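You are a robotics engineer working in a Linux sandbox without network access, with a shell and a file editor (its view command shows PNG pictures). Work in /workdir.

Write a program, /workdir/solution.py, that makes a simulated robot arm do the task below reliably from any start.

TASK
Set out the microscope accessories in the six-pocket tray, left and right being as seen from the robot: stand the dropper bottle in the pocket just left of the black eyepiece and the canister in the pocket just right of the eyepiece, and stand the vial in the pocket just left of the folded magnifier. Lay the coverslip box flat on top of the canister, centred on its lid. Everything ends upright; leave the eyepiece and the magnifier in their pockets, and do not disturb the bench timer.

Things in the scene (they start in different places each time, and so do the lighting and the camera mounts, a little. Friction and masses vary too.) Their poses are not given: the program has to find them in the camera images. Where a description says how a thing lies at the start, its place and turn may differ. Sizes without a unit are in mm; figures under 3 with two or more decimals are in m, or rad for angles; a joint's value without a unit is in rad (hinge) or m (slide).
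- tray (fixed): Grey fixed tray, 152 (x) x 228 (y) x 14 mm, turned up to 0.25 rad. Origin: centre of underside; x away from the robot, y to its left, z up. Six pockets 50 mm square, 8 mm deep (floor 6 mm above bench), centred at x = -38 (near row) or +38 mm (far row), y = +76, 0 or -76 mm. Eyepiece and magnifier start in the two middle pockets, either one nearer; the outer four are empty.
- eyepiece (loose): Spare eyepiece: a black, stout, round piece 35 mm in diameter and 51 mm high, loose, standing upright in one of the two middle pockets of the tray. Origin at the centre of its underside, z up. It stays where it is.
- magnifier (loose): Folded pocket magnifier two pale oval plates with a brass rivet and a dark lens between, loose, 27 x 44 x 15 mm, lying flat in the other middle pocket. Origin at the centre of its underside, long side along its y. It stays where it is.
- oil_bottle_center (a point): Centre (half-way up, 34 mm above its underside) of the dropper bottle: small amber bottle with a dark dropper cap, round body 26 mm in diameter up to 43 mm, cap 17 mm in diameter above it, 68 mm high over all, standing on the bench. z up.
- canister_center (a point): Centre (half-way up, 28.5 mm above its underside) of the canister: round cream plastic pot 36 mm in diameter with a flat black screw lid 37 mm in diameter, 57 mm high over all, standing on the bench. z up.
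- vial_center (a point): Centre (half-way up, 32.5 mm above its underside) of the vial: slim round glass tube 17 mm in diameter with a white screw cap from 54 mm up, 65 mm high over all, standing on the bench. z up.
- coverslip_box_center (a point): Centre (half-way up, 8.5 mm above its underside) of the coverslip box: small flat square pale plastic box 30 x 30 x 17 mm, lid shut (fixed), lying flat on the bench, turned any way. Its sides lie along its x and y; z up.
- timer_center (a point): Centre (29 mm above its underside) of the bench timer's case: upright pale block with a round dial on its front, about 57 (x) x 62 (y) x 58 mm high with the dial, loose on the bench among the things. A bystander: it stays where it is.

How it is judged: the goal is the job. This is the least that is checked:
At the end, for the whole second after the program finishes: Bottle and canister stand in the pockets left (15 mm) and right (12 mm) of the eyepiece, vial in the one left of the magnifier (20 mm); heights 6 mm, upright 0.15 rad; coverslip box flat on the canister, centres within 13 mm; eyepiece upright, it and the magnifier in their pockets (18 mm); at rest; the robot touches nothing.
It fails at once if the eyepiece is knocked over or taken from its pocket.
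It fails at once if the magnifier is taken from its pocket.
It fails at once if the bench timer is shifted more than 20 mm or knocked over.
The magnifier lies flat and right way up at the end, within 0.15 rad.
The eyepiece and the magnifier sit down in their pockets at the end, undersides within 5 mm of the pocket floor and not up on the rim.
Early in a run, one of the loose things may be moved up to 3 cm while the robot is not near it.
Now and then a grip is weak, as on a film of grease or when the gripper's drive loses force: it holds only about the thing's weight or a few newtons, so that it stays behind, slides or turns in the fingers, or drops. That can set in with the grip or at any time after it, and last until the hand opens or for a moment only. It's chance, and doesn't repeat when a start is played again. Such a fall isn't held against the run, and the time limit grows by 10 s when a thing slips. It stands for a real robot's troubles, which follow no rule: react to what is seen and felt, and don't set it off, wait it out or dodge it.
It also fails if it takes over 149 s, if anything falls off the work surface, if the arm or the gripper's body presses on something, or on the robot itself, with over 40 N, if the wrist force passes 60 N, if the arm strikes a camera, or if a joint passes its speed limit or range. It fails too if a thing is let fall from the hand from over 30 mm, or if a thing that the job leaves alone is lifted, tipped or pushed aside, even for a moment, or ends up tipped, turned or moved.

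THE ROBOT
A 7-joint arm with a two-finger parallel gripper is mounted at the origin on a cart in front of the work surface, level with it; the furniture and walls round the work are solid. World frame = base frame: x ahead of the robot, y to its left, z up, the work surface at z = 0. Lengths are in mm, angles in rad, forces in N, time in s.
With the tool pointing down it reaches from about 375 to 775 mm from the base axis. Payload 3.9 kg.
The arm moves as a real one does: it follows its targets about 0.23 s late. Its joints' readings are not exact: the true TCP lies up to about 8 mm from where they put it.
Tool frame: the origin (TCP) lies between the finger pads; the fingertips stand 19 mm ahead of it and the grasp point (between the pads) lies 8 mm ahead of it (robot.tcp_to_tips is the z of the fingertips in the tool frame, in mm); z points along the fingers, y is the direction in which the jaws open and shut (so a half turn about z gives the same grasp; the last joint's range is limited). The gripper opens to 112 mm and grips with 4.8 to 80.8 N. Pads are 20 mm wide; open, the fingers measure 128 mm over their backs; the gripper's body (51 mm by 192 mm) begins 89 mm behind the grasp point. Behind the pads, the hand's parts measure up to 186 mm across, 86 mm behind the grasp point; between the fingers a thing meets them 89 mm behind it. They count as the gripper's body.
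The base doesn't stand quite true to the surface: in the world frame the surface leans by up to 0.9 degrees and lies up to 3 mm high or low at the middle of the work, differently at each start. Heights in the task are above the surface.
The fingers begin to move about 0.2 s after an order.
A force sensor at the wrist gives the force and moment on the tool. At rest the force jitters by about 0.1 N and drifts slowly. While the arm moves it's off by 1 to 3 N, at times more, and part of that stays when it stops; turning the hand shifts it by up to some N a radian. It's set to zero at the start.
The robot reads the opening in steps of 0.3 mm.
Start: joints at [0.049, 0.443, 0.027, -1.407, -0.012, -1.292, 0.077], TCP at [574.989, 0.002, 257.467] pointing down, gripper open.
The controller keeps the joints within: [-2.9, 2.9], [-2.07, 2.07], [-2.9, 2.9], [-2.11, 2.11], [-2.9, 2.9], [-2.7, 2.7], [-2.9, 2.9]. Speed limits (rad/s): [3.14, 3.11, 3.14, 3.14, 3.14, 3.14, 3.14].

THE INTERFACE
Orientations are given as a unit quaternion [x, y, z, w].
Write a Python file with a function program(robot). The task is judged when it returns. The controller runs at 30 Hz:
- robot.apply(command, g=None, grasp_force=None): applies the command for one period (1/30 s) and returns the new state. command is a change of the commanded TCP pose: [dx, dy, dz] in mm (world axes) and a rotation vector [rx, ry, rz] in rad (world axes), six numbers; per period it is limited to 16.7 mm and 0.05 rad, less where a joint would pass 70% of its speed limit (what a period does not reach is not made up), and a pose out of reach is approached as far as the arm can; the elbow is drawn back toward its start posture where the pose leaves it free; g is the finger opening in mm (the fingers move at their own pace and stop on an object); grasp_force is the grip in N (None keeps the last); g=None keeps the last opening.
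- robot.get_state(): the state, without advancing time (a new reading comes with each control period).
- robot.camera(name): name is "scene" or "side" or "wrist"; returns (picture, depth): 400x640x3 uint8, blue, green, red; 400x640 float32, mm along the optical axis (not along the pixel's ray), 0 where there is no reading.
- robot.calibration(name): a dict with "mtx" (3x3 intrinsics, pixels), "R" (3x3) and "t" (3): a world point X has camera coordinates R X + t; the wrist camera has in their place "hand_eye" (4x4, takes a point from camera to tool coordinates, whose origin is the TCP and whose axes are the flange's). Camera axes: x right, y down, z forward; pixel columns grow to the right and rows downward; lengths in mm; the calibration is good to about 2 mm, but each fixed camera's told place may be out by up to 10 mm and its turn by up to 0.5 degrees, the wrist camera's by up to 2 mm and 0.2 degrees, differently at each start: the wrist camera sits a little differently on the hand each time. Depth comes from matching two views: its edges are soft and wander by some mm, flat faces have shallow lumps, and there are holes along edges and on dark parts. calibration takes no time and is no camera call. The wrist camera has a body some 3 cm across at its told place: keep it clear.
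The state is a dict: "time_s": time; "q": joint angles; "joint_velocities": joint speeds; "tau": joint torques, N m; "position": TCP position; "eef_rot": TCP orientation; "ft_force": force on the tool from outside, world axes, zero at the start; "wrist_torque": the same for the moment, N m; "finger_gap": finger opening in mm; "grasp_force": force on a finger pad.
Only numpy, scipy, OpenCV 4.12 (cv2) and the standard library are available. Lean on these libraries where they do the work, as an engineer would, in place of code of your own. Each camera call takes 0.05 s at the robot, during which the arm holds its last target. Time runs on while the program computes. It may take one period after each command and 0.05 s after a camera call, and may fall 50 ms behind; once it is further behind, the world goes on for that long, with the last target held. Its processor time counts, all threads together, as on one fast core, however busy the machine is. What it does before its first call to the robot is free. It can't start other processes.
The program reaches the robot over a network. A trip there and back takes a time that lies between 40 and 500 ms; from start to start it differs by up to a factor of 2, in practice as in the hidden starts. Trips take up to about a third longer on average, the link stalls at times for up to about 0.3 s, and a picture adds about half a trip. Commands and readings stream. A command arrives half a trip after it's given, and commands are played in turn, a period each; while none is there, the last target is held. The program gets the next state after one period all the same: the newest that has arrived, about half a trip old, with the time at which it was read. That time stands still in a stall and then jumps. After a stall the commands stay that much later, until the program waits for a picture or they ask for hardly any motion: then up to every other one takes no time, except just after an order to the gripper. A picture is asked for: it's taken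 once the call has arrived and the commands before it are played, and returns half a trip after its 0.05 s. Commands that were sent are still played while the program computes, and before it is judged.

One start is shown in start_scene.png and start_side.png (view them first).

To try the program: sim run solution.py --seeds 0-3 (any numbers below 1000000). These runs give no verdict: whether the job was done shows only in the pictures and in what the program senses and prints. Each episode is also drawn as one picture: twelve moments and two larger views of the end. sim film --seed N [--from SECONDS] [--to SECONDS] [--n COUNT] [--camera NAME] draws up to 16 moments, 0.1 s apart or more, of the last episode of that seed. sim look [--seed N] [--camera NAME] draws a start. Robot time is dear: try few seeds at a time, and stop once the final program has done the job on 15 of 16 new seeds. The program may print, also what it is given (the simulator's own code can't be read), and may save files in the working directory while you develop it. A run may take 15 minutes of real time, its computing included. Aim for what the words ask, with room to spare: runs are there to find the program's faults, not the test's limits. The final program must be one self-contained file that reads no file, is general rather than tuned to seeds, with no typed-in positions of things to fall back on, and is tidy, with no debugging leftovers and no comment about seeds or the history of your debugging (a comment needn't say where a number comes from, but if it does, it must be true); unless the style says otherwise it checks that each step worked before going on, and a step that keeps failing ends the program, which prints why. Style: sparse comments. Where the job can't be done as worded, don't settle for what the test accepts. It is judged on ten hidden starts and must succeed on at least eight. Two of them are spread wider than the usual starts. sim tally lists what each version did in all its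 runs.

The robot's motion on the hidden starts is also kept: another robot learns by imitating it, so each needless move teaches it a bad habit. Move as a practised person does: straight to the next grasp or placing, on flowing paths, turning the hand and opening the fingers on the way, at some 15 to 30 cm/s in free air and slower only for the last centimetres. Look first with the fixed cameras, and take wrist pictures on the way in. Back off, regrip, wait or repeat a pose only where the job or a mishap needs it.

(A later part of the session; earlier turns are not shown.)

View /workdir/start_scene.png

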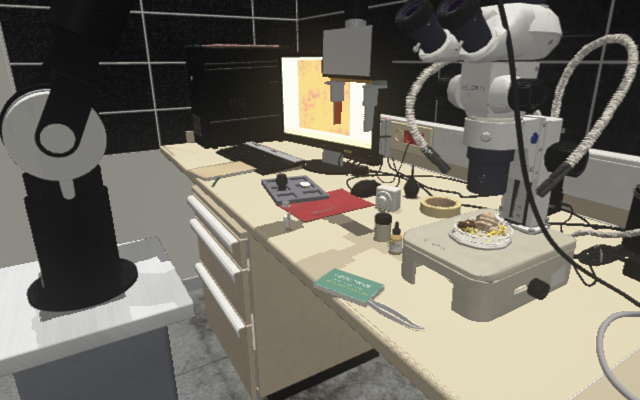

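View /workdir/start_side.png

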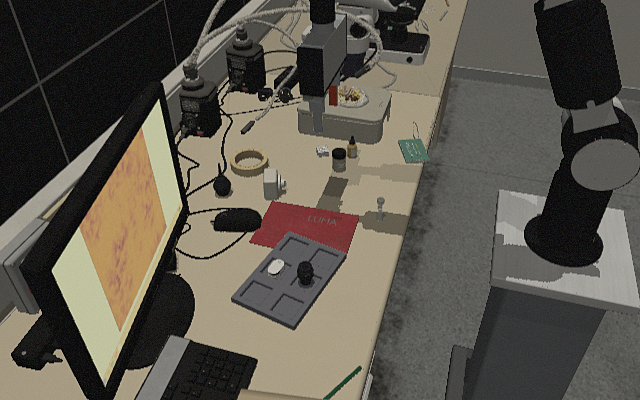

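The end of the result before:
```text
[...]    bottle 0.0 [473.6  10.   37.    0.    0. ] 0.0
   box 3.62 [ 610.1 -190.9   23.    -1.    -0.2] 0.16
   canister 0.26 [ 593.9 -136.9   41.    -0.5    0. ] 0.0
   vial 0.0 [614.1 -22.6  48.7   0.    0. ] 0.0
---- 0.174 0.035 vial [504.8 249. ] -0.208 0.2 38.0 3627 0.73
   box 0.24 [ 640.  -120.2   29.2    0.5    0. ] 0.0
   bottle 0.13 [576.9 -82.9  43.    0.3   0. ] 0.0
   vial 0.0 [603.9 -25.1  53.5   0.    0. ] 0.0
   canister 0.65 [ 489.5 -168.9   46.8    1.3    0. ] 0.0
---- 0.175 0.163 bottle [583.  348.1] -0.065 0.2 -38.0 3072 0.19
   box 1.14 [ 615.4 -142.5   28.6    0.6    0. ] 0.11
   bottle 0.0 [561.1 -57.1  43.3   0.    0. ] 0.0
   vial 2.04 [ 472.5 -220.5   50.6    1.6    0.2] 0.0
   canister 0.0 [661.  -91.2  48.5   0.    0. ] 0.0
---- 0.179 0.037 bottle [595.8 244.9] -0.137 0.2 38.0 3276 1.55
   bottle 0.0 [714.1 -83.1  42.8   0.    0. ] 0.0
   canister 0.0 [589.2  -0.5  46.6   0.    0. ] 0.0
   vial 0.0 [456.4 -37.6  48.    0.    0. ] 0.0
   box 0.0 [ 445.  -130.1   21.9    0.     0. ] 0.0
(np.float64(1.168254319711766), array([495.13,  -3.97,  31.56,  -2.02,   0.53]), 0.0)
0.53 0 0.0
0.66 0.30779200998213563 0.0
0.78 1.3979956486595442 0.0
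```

```bash
cd /workdir; (cat solution.py rec_tail.py hook.py; echo 'DROP=("bottle","canister")') > dev.py;  sim run dev.py --seeds 15 | grep -v -E 'pose_in_hand| lid |fallen'; sim run solution.py --seeds 100-107
```

```text
seed 15: ran (73.79 s, 0.88 s of it while the program computed)
  peaks (forces smoothed over 0.04 s; joint_speed as a share of its limit): {'wrist_N': 22.77, 'joint_speed': 0.42}
  printed:
        1.72 sight ('bottle', array([496.02,   5.64,   1.79]), array([0., 0., 1.]))
        3.14 pick ('bottle', array([496.02,   5.64,  37.79,   0.  ,   0.  ]), array([-0.43, -0.  , 36.99]), 0.0, 25.7)
    DROP bottle 4.5083
    5.2 s, bottle: it slipped out of the fingers
        10.93 sight ('bottle', array([525.8 , 209.09,  19.18]), array([-0.14, -0.99, -0.  ]))
        12.57 sight ('bottle', array([527.04, 209.51,  19.24]), array([-0.16, -0.99, -0.01]))
        14.14 pick ('bottle', array([521.09, 172.31,  26.33,  -1.73,   0.79]), array([-21.33,   0.  ,  32.49]), -0.79, 25.7)
        20.27 set_down (True, array([532.33, 450.86,  45.8 ,  -0.94,  -0.79]), array([ 0.63, -0.31,  3.5 ]), array([557.04, 361.8 ]), -0.226, 0.2)
        24.4 sight ('vial', array([ 668.93, -180.7 ,    1.55]), array([0., 0., 1.]))
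        25.73 pick ('vial', array([ 668.93, -180.7 ,   47.55,   -0.94,    0.  ]), array([-1.74, -0.  , 46.99]), 0.0, 16.5)
        31.11 set_down (True, array([614.48, 424.28,  65.93,  -0.94,   0.  ]), array([ 0.42, -0.12, -0.75]), array([560.31, 358.7 ]), -0.231, 0.1)
        35.05 sight ('canister', array([ 472.86, -180.76,   -0.69]), array([0., 0., 1.]))
        36.48 pick ('canister', array([ 472.86, -180.76,   40.31,   -1.99,    0.  ]), array([ 0.91,  0.  , 41.21]), 0.0, 36.6)
    DROP canister 37.45
    38.2 s, canister: it slipped out of the fingers
        41.68 sight ('canister', array([509.32, -43.85,  18.25]), array([ 0.66, -0.75,  0.03]))
        43.11 pick ('canister', array([528.2 , -65.18,  27.13,  -0.85,   0.  ]), array([-28.88,   0.  ,   9.87]), -1.54, 35.8)
        49.76 set_down (True, array([498.32,   7.41,  29.14,   0.99,   0.03]), array([ 0.11, -0.15, -2.  ]), array([560.31, 358.7 ]), -0.231, 0.1)
    50.2 s, canister: it had to be laid on its side to be taken afresh
        53.88 sight ('canister', array([479.53, -11.77,  13.14]), array([0.55, 0.84, 0.06]))
        55.51 pick ('canister', array([502.76,  23.7 ,  21.22,   0.99,   0.75]), array([-25.45,   0.  ,  35.39]), -0.75, 36.9)
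        61.56 set_down (True, array([505.2 , 277.84,  52.99,   1.51,  -0.75]), array([-0.08,  2.45,  1.86]), array([560.34, 348.45]), -0.238, 0.2)
        65.0 sight ('box', array([ 633.11, -116.92,    1.8 ]), array([0., 0., 1.]))
        66.47 pick ('box', array([ 633.11, -116.92,   23.8 ,    0.46,    0.  ]), array([ 0.02, -0.  , 21.39]), 0.0, 30.4)
        70.53 set_down (True, array([502.01, 292.94,  89.75,   0.46,   0.  ]), array([-0.22,  1.69,  0.31]), array([558.64, 357.54]), -0.231, 0.2)
    Done 72.3167
    /workdir/d/r_557_360.pkl
seed 15 drawn, picture: /workdir/pics/film_35_15.png
1 run
seed 100: ran (43.45 s, 1.25 s of it while the program computed)
  peaks (forces smoothed over 0.04 s; joint_speed as a share of its limit): {'wrist_N': 13.67, 'joint_speed': 0.34}
  printed:
    26.4 s, canister: the grip went weak
    Done after 42.1 s.
seed 101: ran (42.46 s, 1.57 s of it while the program computed)
  peaks (forces smoothed over 0.04 s; joint_speed as a share of its limit): {'wrist_N': 6.78, 'joint_speed': 0.3}
  printed:
    5.8 s, bottle: the grip went weak
    Done after 41.1 s.
seed 102: ran (41.43 s, 1.41 s of it while the program computed)
  peaks (forces smoothed over 0.04 s; joint_speed as a share of its limit): {'wrist_N': 11.77, 'joint_speed': 0.26}
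  printed:
    33.0 s, box: the grip went weak
    Done after 40.1 s.
seed 103: ran (40.57 s, 1.34 s of it while the program computed)
  peaks (forces smoothed over 0.04 s; joint_speed as a share of its limit): {'wrist_N': 6.84, 'joint_speed': 0.26}
  printed:
    Done after 39.2 s.
seed 104: ran (36.91 s, 0.32 s of it while the program computed)
  peaks (forces smoothed over 0.04 s; joint_speed as a share of its limit): {'wrist_N': 6.83, 'joint_speed': 0.22}
  printed:
    Done after 35.6 s.
seed 105: ran (37.96 s, 0.78 s of it while the program computed)
  peaks (forces smoothed over 0.04 s; joint_speed as a share of its limit): {'wrist_N': 9.25, 'joint_speed': 0.34}
  printed:
    Done after 36.6 s.
seed 106: ran (38.42 s, 0.38 s of it while the program computed)
  peaks (forces smoothed over 0.04 s; joint_speed as a share of its limit): {'wrist_N': 14.23, 'joint_speed': 0.19}
  printed:
    Done after 37.1 s.
seed 107: ran (37.59 s, 1.06 s of it while the program computed)
  peaks (forces smoothed over 0.04 s; joint_speed as a share of its limit): {'wrist_N': 7.86, 'joint_speed': 0.28}
  printed:
    Done after 36.3 s.
seed 100 drawn, picture: /workdir/pics/film_43_100.png
seed 101 drawn, picture: /workdir/pics/film_43_101.png
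seed 102 drawn, picture: /workdir/pics/film_43_102.png
seed 103 drawn, picture: /workdir/pics/film_43_103.png
seed 104 drawn, picture: /workdir/pics/film_43_104.png
seed 105 drawn, picture: /workdir/pics/film_43_105.png
seed 106 drawn, picture: /workdir/pics/film_43_106.png
seed 107 drawn, picture: /workdir/pics/film_43_107.png
8 run
```

```bash
cd /workdir; cat > ends.py <<'E'
import sys,glob,cv2,numpy as np
rows=[]
for s in sys.argv[1:]:
    im=cv2.imread(sorted(glob.glob('pics/film_*_%s.png'%s),key=lambda f:int(f.split('_')[1]))[-1])
    z=lambda a:cv2.resize(a,(450,270),interpolation=cv2.INTER_CUBIC)
    r=np.hstack([z(im[675:1000,30:570]),z(im[790:1070,640:1107]),z(im[90:162,100:220]),z(im[540:612,1000:1120])]);cv2.putText(r,s,(5,20),0,.7,(255,0,0),2);rows.append(r)
cv2.imwrite('pics/e.png',np.vstack(rows))
E
python3 ends.py 100 101 102 103 104 105 106 107
```

View /workdir/pics/e.png

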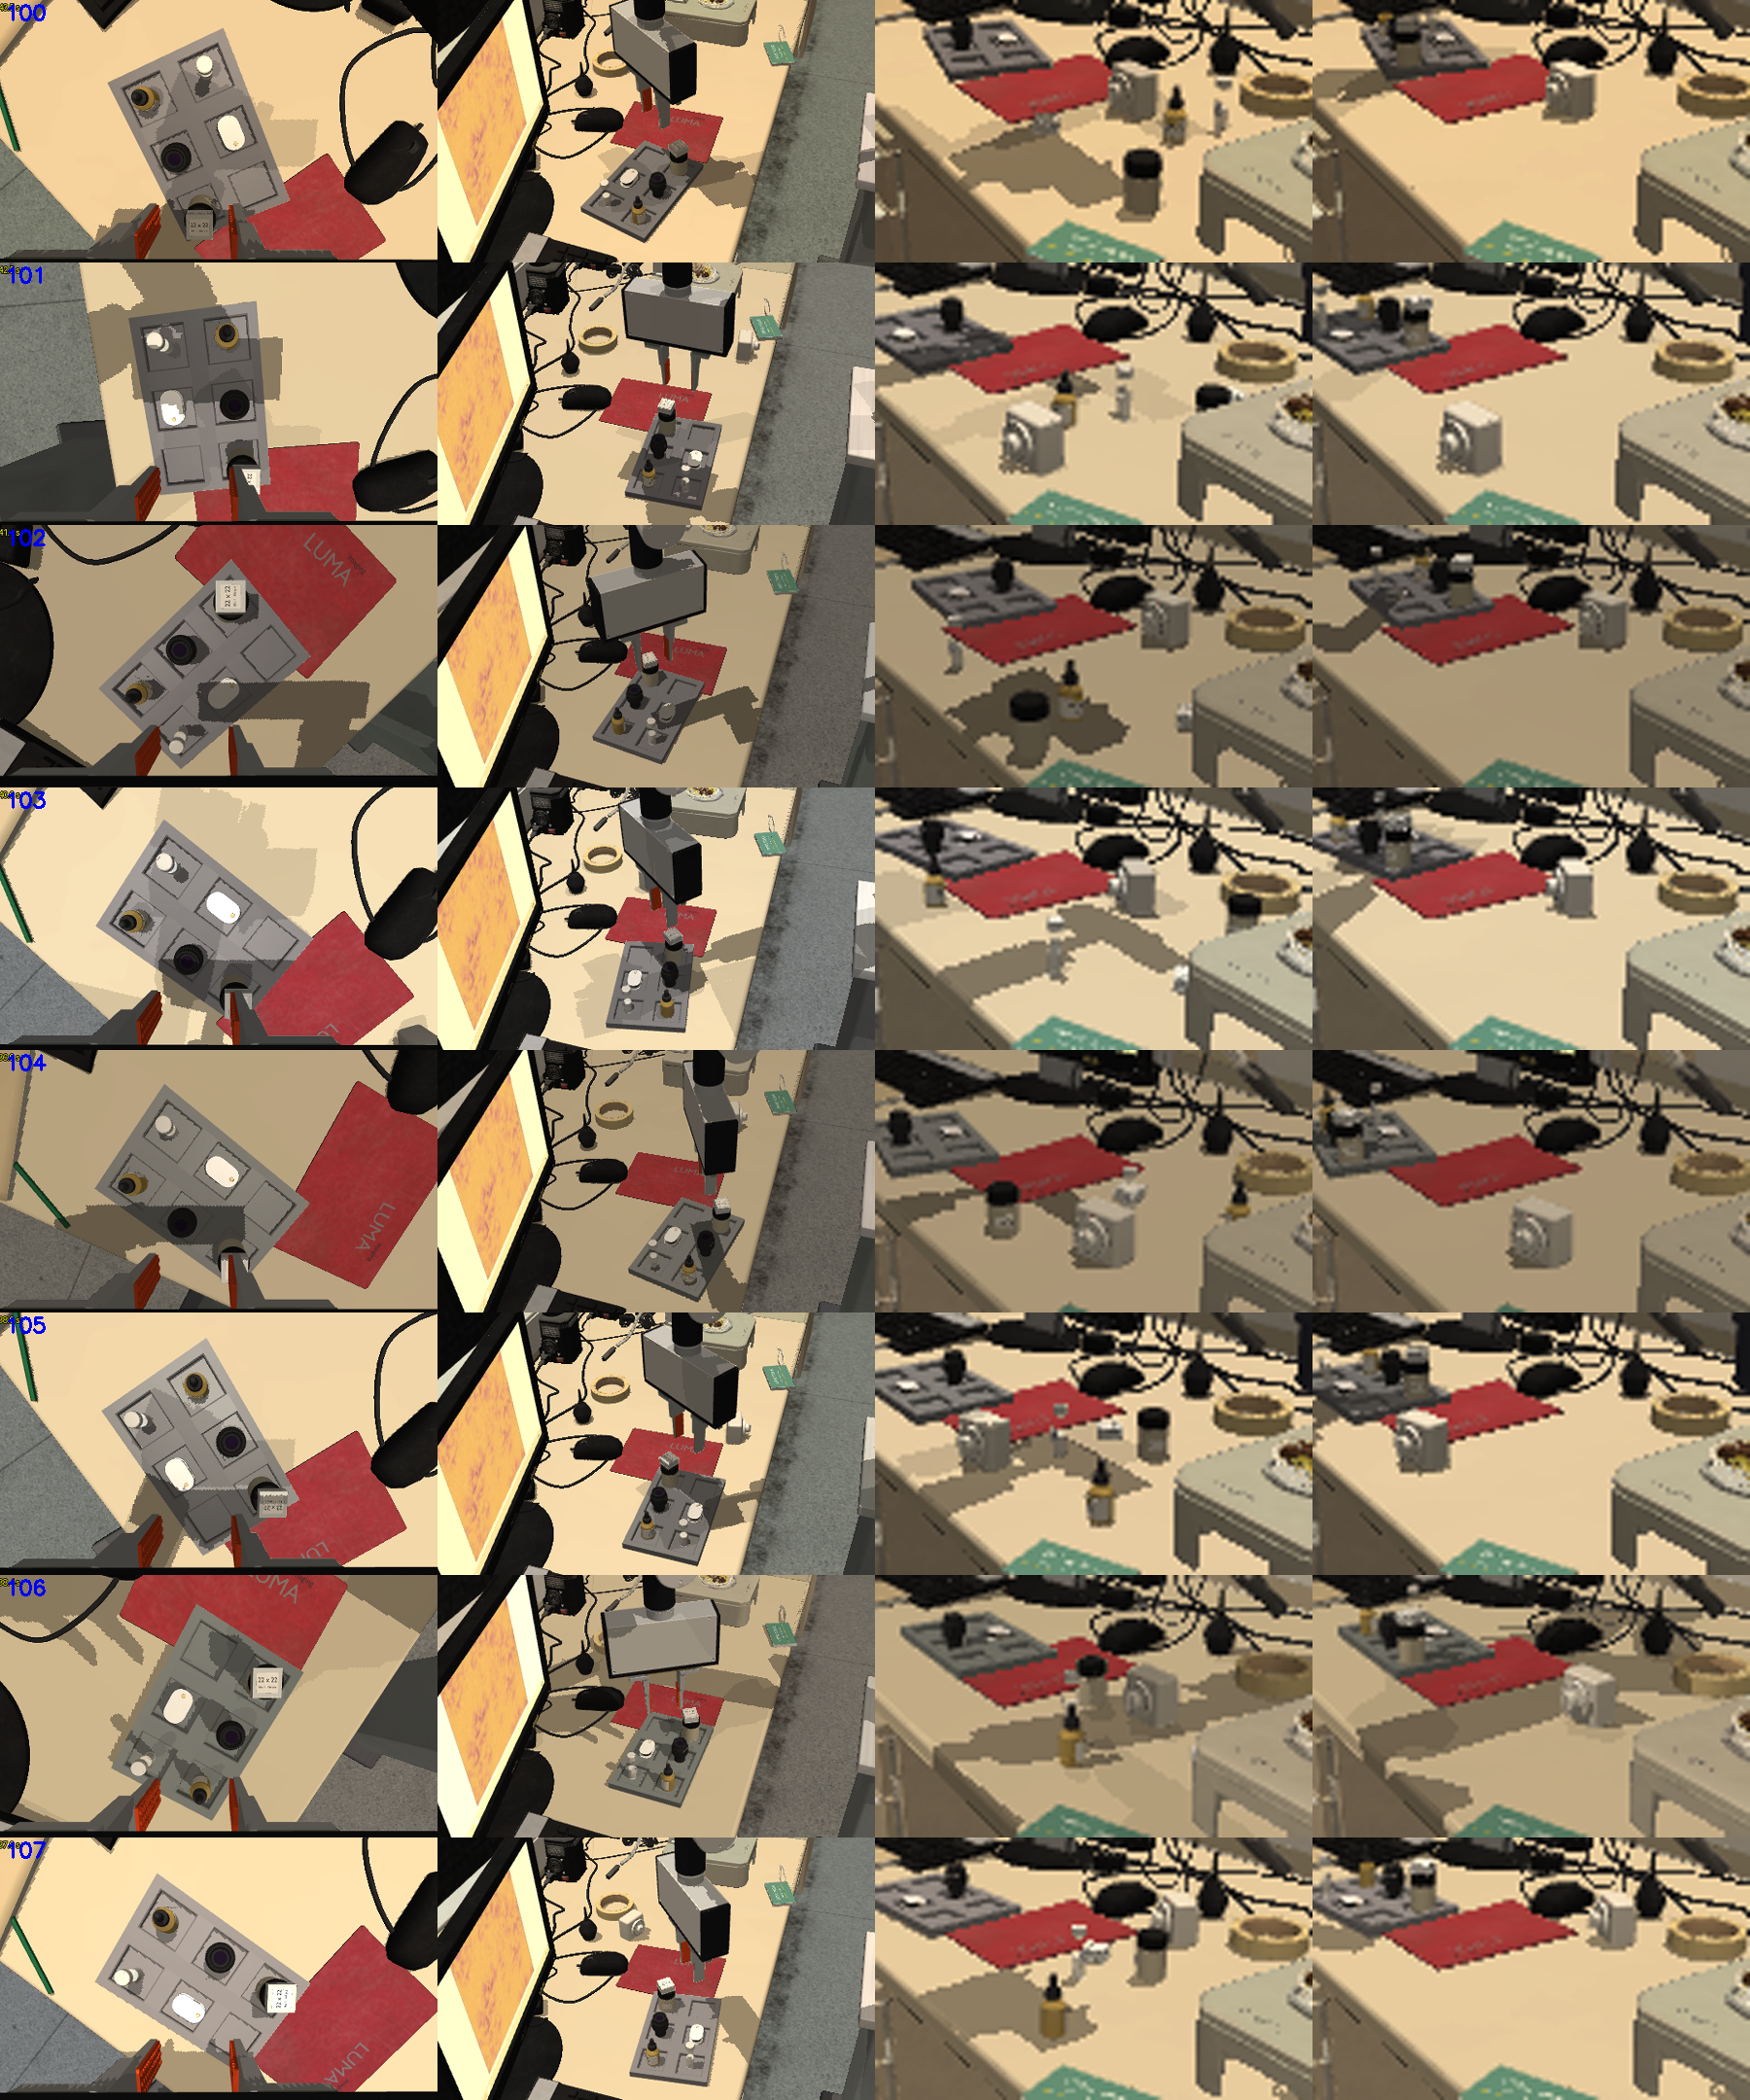

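```bash
cd /workdir; python3 - <<'E'
import pickle,glob,numpy as np
for f in sorted(glob.glob('d/r_*')):
    L,P,cal=pickle.load(open(f,'rb'));g=np.array([p['b']['time_s']-p['a']['time_s'] for p in P]);print(f,g[:3].round(2),np.percentile(g[3:],[0,50]).round(2),np.sort(g)[-4:].round(2))
E
awk 'length>120{print FILENAME": "FNR}' solution.py; sed -n 1,530p solution.py
```

```text
d/r_484_296.pkl [0.22 0.14 0.15] [0.14 0.17] [0.32 0.32 0.33 0.34]
d/r_490_258.pkl [0.12 0.17 0.18] [0.17 0.25] [0.32 0.34 0.36 0.53]
d/r_502_251.pkl [0.15 0.17 0.18] [0.18 0.2 ] [0.2  0.21 0.22 0.38]
d/r_504_265.pkl [0.39 0.18 0.19] [0.19 0.2 ] [0.23 0.23 0.29 0.39]
d/r_504_307.pkl [0.63 0.14 0.12] [0.14 0.15] [0.18 0.2  0.2  0.63]
d/r_509_350.pkl [0.27 0.18 0.18] [0.17 0.19] [0.32 0.33 0.38 0.43]
d/r_524_314.pkl [0.12 0.18 0.17] [0.17 0.19] [0.25 0.27 0.27 0.38]
d/r_541_287.pkl [0.13 0.17 0.18] [0.18 0.19] [0.2  0.2  0.2  0.23]
d/r_550_213.pkl [0.57 0.15 0.19] [0.14 0.16] [0.19 0.29 0.38 0.57]
d/r_552_213.pkl [0.17 0.15 0.16] [0.15 0.16] [0.16 0.17 0.21 0.22]
d/r_553_174.pkl [0.13 0.17 0.17] [0.17 0.18] [0.27 0.27 0.28 0.33]
d/r_554_173.pkl [0.13 0.17 0.17] [0.17 0.19] [0.23 0.29 0.3  0.31]
d/r_554_212.pkl [0.21 0.14 0.13] [0.15 0.16] [0.21 0.27 0.28 0.4 ]
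d/r_555_172.pkl [0.22 0.18 0.16] [0.17 0.19] [0.23 0.28 0.29 0.32]
d/r_557_360.pkl [0.11 0.13 0.13] [0.13 0.14] [0.2  0.21 0.28 0.38]
d/r_565_332.pkl [0.14 0.23 0.18] [0.18 0.19] [0.23 0.23 0.4  0.43]
d/r_568_264.pkl [0.12 0.16 0.16] [0.16 0.17] [0.27 0.29 0.32 0.33]
d/r_569_269.pkl [0.62 0.22 0.17] [0.17 0.18] [0.23 0.27 0.4  0.62]
d/r_570_263.pkl [0.12 0.16 0.16] [0.16 0.18] [0.27 0.28 0.29 0.33]
d/r_570_264.pkl [0.12 0.16 0.16] [0.16 0.17] [0.28 0.29 0.31 0.35]
d/r_580_351.pkl [0.12 0.15 0.15] [0.15 0.19] [0.28 0.3  0.32 0.35]
d/r_581_347.pkl [0.12 0.17 0.16] [0.15 0.17] [0.26 0.32 0.33 0.38]
d/r_582_346.pkl [0.25 0.16 0.15] [0.15 0.17] [0.25 0.28 0.32 0.33]
d/r_594_246.pkl [0.14 0.21 0.2 ] [0.19 0.2 ] [0.21 0.25 0.26 0.34]
"""Set out the microscope accessories in the six-pocket tray. Lengths in mm, angles in rad."""
from dataclasses import dataclass

import cv2
import numpy as np
from scipy.interpolate import CubicHermiteSpline
from scipy.optimize import least_squares
from scipy.spatial import cKDTree
from scipy.spatial.transform import Rotation

cv2.setNumThreads(1)

PERIOD = 1 / 30
UP = np.array([0., 0., 1.])
TIME_LIMIT = 135.
TRIES = 6

CRUISE, CREEP, ACCEL = 280., 45., 800.
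MM_PER_RAD = (230., 330.)   # how much a turn and a tilt of the hand count towards the speed
TRAVEL_HEIGHT = 125.
GRIP_FORCE = 11.
JAW_ROOM = 20.
GRASP_POINT, TIP, PAD_HALF = 8., 19., 10.
PICTURE_AGE = 0.1
MAX_TILT = 1.1

JOINT_SIGNS = (1, 1, 1, -1, 1, -1, 1)
LINKS = np.array([[0, 76.4, 276.6], [0, 0, 465.6], [0, -68.7, 0], [0, 0, 386.9],
                  [0, -46.3, 0], [0, 0, 332.4], [0, 0, 0]])
WRIST_REACH = (440., 830.)
WORK_AREA = np.array([[340., -330.], [850., 560.]])

TRAY_HALF = np.array([76., 114.])
TRAY_TOP, POCKET_FLOOR, POCKET_HALF = 14., 6., 25.
ROW, COLUMN = 38., 76.


@dataclass(frozen=True)
class Shape:
    height: float
    radius: float
    dark_top: bool
    widths: tuple          # range of the width of its upper part, seen from any side
    grip_height: float = 0.
    parts: tuple = ()      # (radius, from, to) of the parts that show in depth

    @property
    def opening(self):
        return 2 * self.radius + JAW_ROOM


SHAPES = {
    "canister": Shape(57, 18.5, True, (27, 44), 33, ((18.3, 0, 57),)),
    "bottle": Shape(68, 13, True, (6, 23), 28, ((12.2, 0, 34), (10, 34, 37), (7.3, 37, 52), (3.3, 52, 68))),
    "vial": Shape(65, 8.5, False, (8, 24), 38, ((6.5, 0, 28), (8.3, 19, 37), (8.3, 53, 65))),
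    "box": Shape(17, 15, False, (22, 48), 14, ((15, 0, 17),)),
    "timer": Shape(58, 42, False, (32, 85)),
}


class GiveUp(Exception):
    """The job cannot go on."""


class Mishap(Exception):
    """A step failed in a way that a new look and another try may mend."""


@dataclass
class Thing:
    base: np.ndarray       # centre of its underside
    axis: np.ndarray       # from underside to top
    yaw: float = 0.        # of the box's sides
    sure: bool = False     # seen by the wrist camera
    points: np.ndarray = None

    def flip(self, height):
        self.base, self.axis = self.base + height * self.axis, -self.axis


@dataclass
class Hold:
    base: np.ndarray       # the thing's underside in the tool frame
    tilt: float            # hand tilt at which the thing is upright
    gap: float
    tight: bool = False    # taken from close beside something else


# ---------------------------------------------------------------- geometry

def attitude(yaw, tilt):
    return Rotation.from_euler("xyz", [np.pi, tilt, yaw]).as_matrix()


def rot_z(yaw):
    return Rotation.from_euler("z", yaw).as_matrix()


def length(v):
    return np.linalg.norm(v, axis=-1)


def forward_kinematics(q):
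    position, turn = np.zeros(3), np.eye(3)
    for i, link in enumerate(LINKS):
        turn = turn @ Rotation.from_euler("zy"[i % 2], JOINT_SIGNS[i] * q[i]).as_matrix()
        position = position + turn @ link
    return position, turn @ rot_z(np.pi)


def thin(points, count):
    return points[::max(1, len(points) // count)]


def voxels(points, size, min_count=1):
    cells = np.floor(points / size).astype(np.int64) + 1024
    _, first, counts = np.unique(cells @ [1 << 22, 1 << 11, 1], return_index=True, return_counts=True)
    return points[first[counts >= min_count]]


def box_distance(offsets):
    """Signed distance to a box, from the offsets beyond its faces along the last axis."""
    return length(np.maximum(offsets, 0)) + np.minimum(offsets.max(axis=-1), 0)


def surface_distance(kind, points, base, axis, jaw=None):
    """Signed distance to a thing's surface. The box counts as endless along the jaw direction."""
    along = (points - base) @ axis
    if kind == "box":
        across = np.abs((points - base) @ np.cross(jaw, axis))
    else:
        across = length(points - base - along[:, None] * axis)
    radius, low, high = np.array(SHAPES[kind].parts).T[:, :, None]
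    gaps = box_distance(np.stack([across - radius, np.abs(along - (low + high) / 2) - (high - low) / 2], axis=-1))
    return gaps[np.abs(gaps).argmin(axis=0), np.arange(len(points))]


def robust_fit(residual, start, scale=1.):
    """Returns the parameters and the share of the residuals that they explain."""
    start = np.asarray(start, float)
    fit = least_squares(lambda step: residual(start + step), np.zeros(len(start)), loss="cauchy",
                        f_scale=scale, max_nfev=20, ftol=1e-3)
    return start + fit.x, np.mean(np.abs(fit.fun) < 2 * scale)


def outline(base, radius, height):
    angles = np.linspace(0, 2 * np.pi, 16, endpoint=False)
    return base + np.c_[radius * np.cos(angles), radius * np.sin(angles), np.full(16, height)]


# ---------------------------------------------------------------- seeing

class View:
    """One picture as world points with their brightness and their height above the bench."""

    def __init__(self, picture, depth, mtx, turn, origin, hand=None):
        self.origin, self.hand = origin, hand
        kernel = np.ones((3, 3), np.uint8)
        jump = cv2.dilate(depth, kernel) - cv2.erode(np.where(depth > 0, depth, np.float32(1e4)), kernel)
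        v, u = np.nonzero((depth > 0) & (jump < 0.045 * depth) & (depth > 100))
        rays = (turn @ np.linalg.inv(mtx)).astype(np.float32)
        d = depth[v, u]
        x, y, z = rays @ np.array([u * d, v * d, d], np.float32) + origin[:, None].astype(np.float32)
        (x0, y0), (x1, y1) = WORK_AREA
        keep = np.flatnonzero((x > x0) & (x < x1) & (y > y0) & (y < y1) & (z > -35))
        self.points = np.stack([x[keep], y[keep], z[keep]], axis=1)
        self.picture, self.pixels = picture, (v[keep], u[keep])
        self.colour = picture[self.pixels]
        self.fit_bench()
        self.height = self.points[:, 2] - self.bench(self.points)

    def fit_bench(self):
        points, colour = thin(self.points, 4000), thin(self.colour, 4000).astype(float)
        usable = (points[:, 2] < 30) & (colour[:, 1] > 0.7 * colour[:, 2])
        points, colour = points[usable].astype(float), colour[usable]
        if len(points) < 100:
            raise Mishap("the bench is not in view")
        design = np.c_[points[:, :2], np.ones(len(points))]
        keep = points[:, 2] < np.percentile(points[:, 2], 20) + 12
        for _ in range(8):
            self.plane = np.linalg.lstsq(design[keep], points[keep, 2], rcond=None)[0]
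            error = points[:, 2] - design @ self.plane
            spread = 1.5 * np.median(np.abs(error[keep]))
            keep = (error > -4 * spread) & (error < 2 * spread)
        self.bench_shade = np.percentile(colour[keep].mean(axis=1), 70)

    def bench(self, points):
        return points[..., :2] @ self.plane[:2] + self.plane[2]

    def at(self, place, height=0.):
        return np.r_[place[:2], self.bench(place) + height]

    def shade(self, index):
        return self.colour[index].mean(axis=1) / self.bench_shade

    def blobs(self, mask, reach):
        """Index arrays of the masked points that hang together as seen from above."""
        index = np.flatnonzero(mask)
        cell = 2. if self.hand else 4.
        i, j = ((self.points[index, :2] - WORK_AREA[0]) / cell).astype(int).T
        counts = np.zeros((np.diff(WORK_AREA, axis=0)[0] / cell).astype(int) + 1, np.float32)
        np.add.at(counts, (i, j), 1)
        solid = (counts > 0) & (cv2.boxFilter(counts, -1, (3, 3), normalize=False) >= (7 if self.hand else 3))
        size = int(reach / cell) + 1
        grown = cv2.dilate(solid.astype(np.uint8), np.ones((size, size), np.uint8))
        labels = (cv2.connectedComponents(grown)[1] * solid)[i, j]
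        return [index[labels == k] for k in np.flatnonzero(np.bincount(labels, minlength=1) >= 8) if k]


class Tray:
    def __init__(self, centre, yaw, lift=0.):
        self.centre, self.yaw, self.lift = np.asarray(centre, float), yaw, lift

    def local(self, points):
        c, s = np.cos(self.yaw), np.sin(self.yaw)
        return (points[..., :2] - self.centre) @ np.array([[c, -s], [s, c]])

    def world(self, local):
        return self.centre + rot_z(self.yaw)[:2, :2] @ local

    def covers(self, points, margin):
        return np.all(np.abs(self.local(points)) < TRAY_HALF + margin, axis=-1)

    def relief(self, points, blur):
        x, y = np.abs(self.local(points)).T
        outside = np.maximum(x - TRAY_HALF[0], y - TRAY_HALF[1])
        from_pocket = np.maximum(np.abs(x - ROW), np.minimum(y, np.abs(y - COLUMN))) - POCKET_HALF
        solid, hollow = 0.5 - 0.5 * np.tanh(np.array([outside, from_pocket]) / blur)
        return (TRAY_TOP + self.lift) * solid - (TRAY_TOP - POCKET_FLOOR) * hollow

    def refined(self, view):
        """The tray fitted to a view; what the view does not show stays as it was."""
        low = np.flatnonzero(view.height < TRAY_TOP + 5)[::3 if view.hand else 1]
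        low = thin(low[self.covers(view.points[low], 20)], 2500)
        points, height = view.points[low].astype(float), view.height[low]
        pose = np.r_[self.centre, 100 * self.yaw, 0.]
        for blur, scale in ((5., 3.), (1.5, 1.5)) if view.hand else ((5., 3.),):
            def residual(p, before=pose):
                relief = Tray(p[:2], p[2] / 100, p[3]).relief(points, blur)
                return np.r_[relief - height, 0.3 * (p - before)]
            pose, share = robust_fit(residual, pose, scale)
        tray = Tray(pose[:2], pose[2] / 100, pose[3])
        return tray if share > 0.7 and tray.covers(points, 0).sum() > 200 else self

    @staticmethod
    def search(view):
        cell = 4.
        low = view.height < TRAY_TOP + 8
        bins = [np.arange(lo, hi, cell) for lo, hi in WORK_AREA.T]
        total, count = (cv2.blur(np.histogram2d(*view.points[low, :2].T, bins, weights=w)[0], (2, 2))
                        for w in (view.height[low], None))
        relief = (total / np.maximum(count, 1e-6)).astype(np.float32)
        pad = 10
        relief = np.pad(relief, pad)
        grid = cell * np.moveaxis(np.mgrid[-28:29, -36:37], 0, -1)
        best = (0.5, None)
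        for yaw in np.linspace(-0.4, 0.4, 9):
            template = Tray((0, 0), yaw).relief(grid.reshape(-1, 2), 4.).reshape(grid.shape[:2])
            match = cv2.matchTemplate(relief, template.astype(np.float32), cv2.TM_CCOEFF_NORMED)
            _, score, _, (j, i) = cv2.minMaxLoc(match)
            if score > best[0]:
                best = (score, Tray(WORK_AREA[0] + cell * (np.array([i, j]) - pad) - grid[0, 0], yaw))
        return best[1] and best[1].refined(view)


def timer_points(view, centre, heading):
    """Points on the timer's case, dial and knob. An unseen dial is put on each side that may hide it."""
    turn = rot_z(heading)
    x, y, z = ((view.points[view.height > 22] - centre) @ turn).T
    votes = {side: np.sum((np.abs(side * x - 30) < 7) & (np.abs(y) < 14) & (z < 45)) for side in (1, -1)}
    sides = [side for side in votes if votes[side] > 0.3 * max(*votes.values(), 60)]
    sides = sides or [side for side in votes if side * (view.origin - centre) @ turn[:, 0] < 30]
    points = [[x, y, 58] for x in np.linspace(-19, 19, 8) for y in np.linspace(-31, 31, 12)]
    for x, radius in ((24, 23), (29, 11), (33, 11), (37, 6)):
        points += [[side * x, radius * np.cos(a), 29 + radius * np.sin(a)]
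                   for side in sides for a in np.linspace(0, np.pi, 9)]
    return centre + np.array(points) @ turn.T


def standing_things(view, free):
    """Lists (misfit, kind, thing) for the upright things on the bench among the free points."""
    found = []
    layers = (42, 95, ("canister", "bottle", "vial", "timer")), (9, 24 if view.hand else 95, ("box",))
    for floor, ceiling, kinds in layers:
        for blob in view.blobs(free & (view.height > floor) & (view.height < ceiling), 3):
            points, height = view.points[blob].astype(float), view.height[blob]
            top = np.percentile(height, 95)
            crown = height > top - (3 if view.hand else 7)
            middle = points[crown].mean(axis=0)
            sideways = np.cross(middle - view.origin, UP)
            width = np.ptp(np.percentile(points @ sideways / length(sideways), [2, 98]))
            span = 2 * np.percentile(length(points[:, :2] - middle[:2]), 90)
            dark = np.median(view.shade(blob[crown])) < 0.47
            _, green, red = np.median(view.colour[blob[crown]], axis=0)
            if not dark and not 0.7 * green < red < 1.4 * green:
                continue
            if np.any(middle[:2] < WORK_AREA[0] + 25) or np.any(middle[:2] > WORK_AREA[1] - 25):
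                continue
            for kind in kinds:
                shape = SHAPES[kind]
                slack = (3.5 if view.hand else 8) + (5 if kind == "bottle" and top < shape.height else 0)
                misfit = abs(top + (3 if kind == "bottle" else 0) - shape.height) / slack
                if (misfit < 1 and dark == shape.dark_top and shape.widths[0] < width < shape.widths[1]
                        and span < shape.widths[1] + (5 if view.hand else 20)):
                    thing = Thing(view.at(middle), UP, sure=bool(view.hand), points=voxels(points, 5))
                    if kind in ("box", "timer") and view.hand:
                        centre, sides, angle = cv2.minAreaRect(points[crown, :2].astype(np.float32))
                        thing.base = view.at(np.array(centre))
                        thing.yaw = np.radians(angle) + np.pi / 2 * (sides[0] > sides[1])
                        face = (30, 30) if kind == "box" else (34, 57)
                        thing.sure = np.abs(np.sort(sides) - face).max() < 5.5
                        if kind == "timer" and thing.sure:
                            thing.points = timer_points(view, thing.base, thing.yaw)
                    found.append((misfit, kind, thing))
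    return sorted(found, key=lambda item: item[0])


def fixture_points(points):
    """Thins out the points on tall furniture, drops strays and bridges the gaps that the arm hides."""
    points = voxels(points, 10, 2)
    points = points[cKDTree(points).query_ball_point(points, 20, return_length=True) >= 4]
    high = voxels(points[points[:, 2] > 330], 25)
    pairs = cKDTree(high).query_pairs(140, output_type="ndarray")
    return np.vstack([points, voxels(high[pairs].mean(axis=1), 15)])


def centred(view, kind, base):
    """Refits the axis of a round thing that stands near base. None if it is not there."""
    shape = SHAPES[kind]
    high = view.points[view.height > 20]
    points = high[(length(high[:, :2] - base[:2]) < shape.radius + 8) & (high[:, 2] < base[2] + shape.height + 6)]
    if len(points) < 40:
        return None
    points = thin(points, 500).astype(float)
    fitted, share = robust_fit(lambda p: surface_distance(kind, points, p, UP), base)
    return fitted if share > 0.7 and abs(fitted[2] - base[2]) < 4 else None


def seen_through(view, kind, base):
    """True if the camera sees past the place where the top of a standing thing should be."""
    level = base[2] + (34 if kind == "bottle" else SHAPES[kind].height)
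    points = view.points[::2]
    points = points[points[:, 2] < level + 36]
    crossing = view.origin + (points - view.origin) * ((level - view.origin[2]) / (points[:, 2:] - view.origin[2]))
    stops = points[length(crossing[:, :2] - base[:2]) < 9, 2]
    return len(stops) > 40 and np.mean(stops > level - 6) < 0.15


def pose_in_hand(view, kind, hold, lowest):
    """Fits the thing between the fingers to the points above the lowest height. None if not seen."""
    shape = SHAPES[kind]
    position, turn = view.hand
    points = (view.points[view.height > lowest] - position) @ turn
    points = points[(np.abs(points[:, 1]) < hold.gap / 2 - 3) & (points[:, 2] > -60)
                    & (length(points - GRASP_POINT * UP) < shape.height + 15)]
    if len(points) < 30:
        return None
    points = thin(points, 400)
    jaw = np.array([0., 1., 0.])

    def unpack(p):
        return np.array([p[0], 0, p[1]]), attitude(0, p[2] / 30).T @ UP

    def attempt(start):
        def residual(p):
            return np.r_[surface_distance(kind, points, *unpack(p), jaw), 0.1 * (p - start)]
        return robust_fit(residual, start)

    pose, share = attempt(np.array([hold.base[0], hold.base[2], 30 * hold.tilt]))
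    if share < 0.85:
        for tilt in hold.tilt + np.array([0, 0.5, -0.5, 1, -1, 1.5, -1.5]):
            axis = attitude(0, tilt).T @ UP
            x, _, z = np.median(points, axis=0) - 0.7 * shape.height * axis
            other = attempt(np.array([x, z, 30 * tilt]))
            if other[1] > share + 0.05:
                pose, share = other
    return Hold(unpack(pose)[0], pose[2] / 30, hold.gap) if share > 0.6 else None


def label_side(view, box):
    """+1 if the box's printed lid is at the end its axis points to, -1 if it is at the other."""
    half = SHAPES["box"].height / 2
    middle = box.base + half * box.axis
    side = np.sign((view.origin - middle) @ box.axis)
    face = length(view.points - (middle + side * half * box.axis)) < 8
    grey = cv2.cvtColor(view.picture, cv2.COLOR_BGR2GRAY)
    ink = 1 - grey / np.maximum(cv2.morphologyEx(grey, cv2.MORPH_CLOSE, np.ones((5, 5), np.uint8)), 1)
    return side if np.sum(ink[view.pixels][face] > 0.14) > 0.05 * face.sum() else -side


def fallen_thing(view, kind, free):
    """Finds a thing in any attitude among the free points. None if nothing fits."""
    shape = SHAPES[kind]
    best = (0.65, None)
    for blob in view.blobs(free & (view.height < 100), 30 if kind == "vial" else 4):
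        if len(blob) < 60:
            continue
        blob = thin(blob, 300)
        points = view.points[blob].astype(float)
        centre, sides, angle = cv2.minAreaRect(points[:, :2].astype(np.float32))
        if not 1.3 * shape.radius < max(sides) < np.hypot(shape.height, 2 * shape.radius) + 10:
            continue
        heading = np.radians(angle) + (np.pi / 2 if (sides[0] < sides[1]) != (kind == "box") else 0)
        top = np.percentile(points[:, 2], 97)
        shade = view.shade(blob)
        dark = shade < min(0.47, np.percentile(shade, 5) + 0.15)
        last = (np.pi / 2, 0) if kind == "box" else (0, np.pi)
        for swing, lean in ((0, 0), (0, np.pi / 2), (0, -np.pi / 2), last):
            def unpack(p):
                axis = rot_z(p[3] / 30) @ [np.sin(p[4] / 30), 0, np.cos(p[4] / 30)]
                return p[:3] - axis * shape.height / 2, axis, rot_z(p[3] / 30)[:, 1]

            depth = shape.radius if abs(lean) == np.pi / 2 else shape.height / 2
            start = np.r_[centre, top - depth, 30 * (heading + swing), 30 * lean]
            if start[2] - depth < view.bench(start) - 5:
                continue
            pose, share = robust_fit(
                lambda p: np.r_[surface_distance(kind, points, *unpack(p)), 0.1 * (p - start)], start, 0.8)
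            base, axis, jaw = unpack(pose)
            along = (points - base) @ axis
            if shape.dark_top:
                share *= np.mean(dark == (along > 41))
            if abs(axis[2]) < 0.7:
                share *= min(1, np.ptp(along) / (0.8 * shape.height))
            elif kind == "box":
                face = points[along > min(shape.height - 2, np.median(along))] @ np.c_[jaw, np.cross(jaw, axis)]
                share *= min(1, *np.ptp(np.percentile(face, [3, 97], axis=0), axis=0) / 24)
            if share > best[0]:
                best = (share + 0.02, Thing(base, axis, pose[3] / 30, True, voxels(points, 5)))
    return best[1]


# ---------------------------------------------------------------- moving

def trajectory(waypoints, slow_start, slow_end):
    """Poses (x, y, z, yaw, tilt), one per period, along the waypoints with rounded corners."""
    scale = np.array([1, 1, 1, *MM_PER_RAD])
    corners = [waypoints[0] * scale]
    for pose in waypoints[1:]:
        if length(pose * scale - corners[-1]) > 0.05:
            corners.append(pose * scale)
    if len(corners) < 2:
        return []
    path, u = [corners[0]], np.linspace(0, 1, 12)[:, None]
    for a, b, c in zip(corners, corners[1:], corners[2:]):
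        before = b + (a - b) * min(0.45, 40 / length(a - b))
        after = b + (c - b) * min(0.45, 60 / length(c - b))
        path.extend((1 - u) ** 2 * before + 2 * u * (1 - u) * b + u ** 2 * after)
    path = np.array(path + [corners[-1]])
    knots = np.r_[0, np.cumsum(length(np.diff(path, axis=0)))]
    s = np.linspace(0, knots[-1], 400)
    left = knots[-1] - s
    speed = np.minimum(CRUISE, np.sqrt(2 * ACCEL * np.minimum(s, 0.6 * left)) + 3)
    for zone, distance in ((slow_start, s), (slow_end, left)):
        if zone:
            speed = np.minimum(speed, np.sqrt(CREEP ** 2 + 2 * ACCEL * np.maximum(distance - zone, 0)))
    times = np.r_[0, np.cumsum(2 * np.diff(s) / (speed[1:] + speed[:-1]))]
    s = np.interp(np.linspace(0, times[-1], int(times[-1] / PERIOD) + 2)[1:], times, s)
    return np.array([np.interp(s, knots, column) for column in path.T]).T / scale


class Arm:
    """Keeps the commanded pose (x, y, z, yaw, tilt) and takes pictures."""

    def __init__(self, robot):
        self.robot = robot
        self.state = robot.get_state()
        self.turn = Rotation.from_quat(self.state["eef_rot"])
        self.pose = np.r_[self.state["position"], 0., 0.]
        self.velocity = np.zeros(5)
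        self.opening = None
        self.calibration = {name: robot.calibration(name) for name in ("scene", "side", "wrist")}
        self.hand_eye = np.array(self.calibration["wrist"]["hand_eye"], float)

    def step(self, pose=None):
        pose = self.pose if pose is None else pose
        turn = Rotation.from_matrix(attitude(*pose[3:]))
        command = np.r_[pose[:3] - self.pose[:3], (turn * self.turn.inv()).as_rotvec()]
        self.state = self.robot.apply(command, self.opening, GRIP_FORCE)
        self.velocity, self.pose, self.turn = pose - self.pose, np.array(pose), turn

    def wait(self, seconds, until=lambda: False):
        for _ in range(round(seconds / PERIOD)):
            if until():
                return True
            self.step()
        return until()

    def move(self, *waypoints, slow_start=0, slow_end=0, stop=lambda: False):
        """Follows the waypoints. Returns False if the stop condition cut the move short."""
        for pose in trajectory([self.pose, *waypoints], slow_start, slow_end):
            self.step(pose)
            if stop():
                return False
        return True

    def brake(self):
        for share in (0.8, 0.7, 0.6, 0.4):
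            self.step(self.pose + share * self.velocity)

    def measured(self):
        return self.state["position"], Rotation.from_quat(self.state["eef_rot"]).as_matrix()

    def unload(self, rise=0.):
        """Takes the commanded height back to where the arm really is."""
        goal = raised(self.pose, self.state["position"][2] + rise)
        for pose in np.linspace(self.pose, goal, int(length(goal - self.pose) / 12) + 2)[1:]:
            self.step(pose)

    def settle(self):
        """Comes to rest and makes up for any motion that the controller left out."""
        self.wait(0.5)
        self.wait(1., lambda: np.abs(self.state["joint_velocities"]).max() < 0.04)
        position, turn = self.measured()
        missing = (self.turn * Rotation.from_matrix(turn).inv()).as_rotvec()
        if length(position - self.pose[:3]) > 4 or length(missing) > 0.02:
            steps = int(max(length(position - self.pose[:3]) / 4, length(missing) / 0.02)) + 1
            for _ in range(steps):
                self.state = self.robot.apply(np.r_[self.pose[:3] - position, missing] / steps)
            self.wait(0.7)

    def fixed_view(self, name):
        calibration = self.calibration[name]
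        turn = np.array(calibration["R"]).T
        return View(*self.robot.camera(name), calibration["mtx"], turn, -turn @ calibration["t"])

    def wrist_view(self):
        before = self.robot.get_state()
        picture, depth = self.robot.camera("wrist")
        after = self.state = self.robot.get_state()
```

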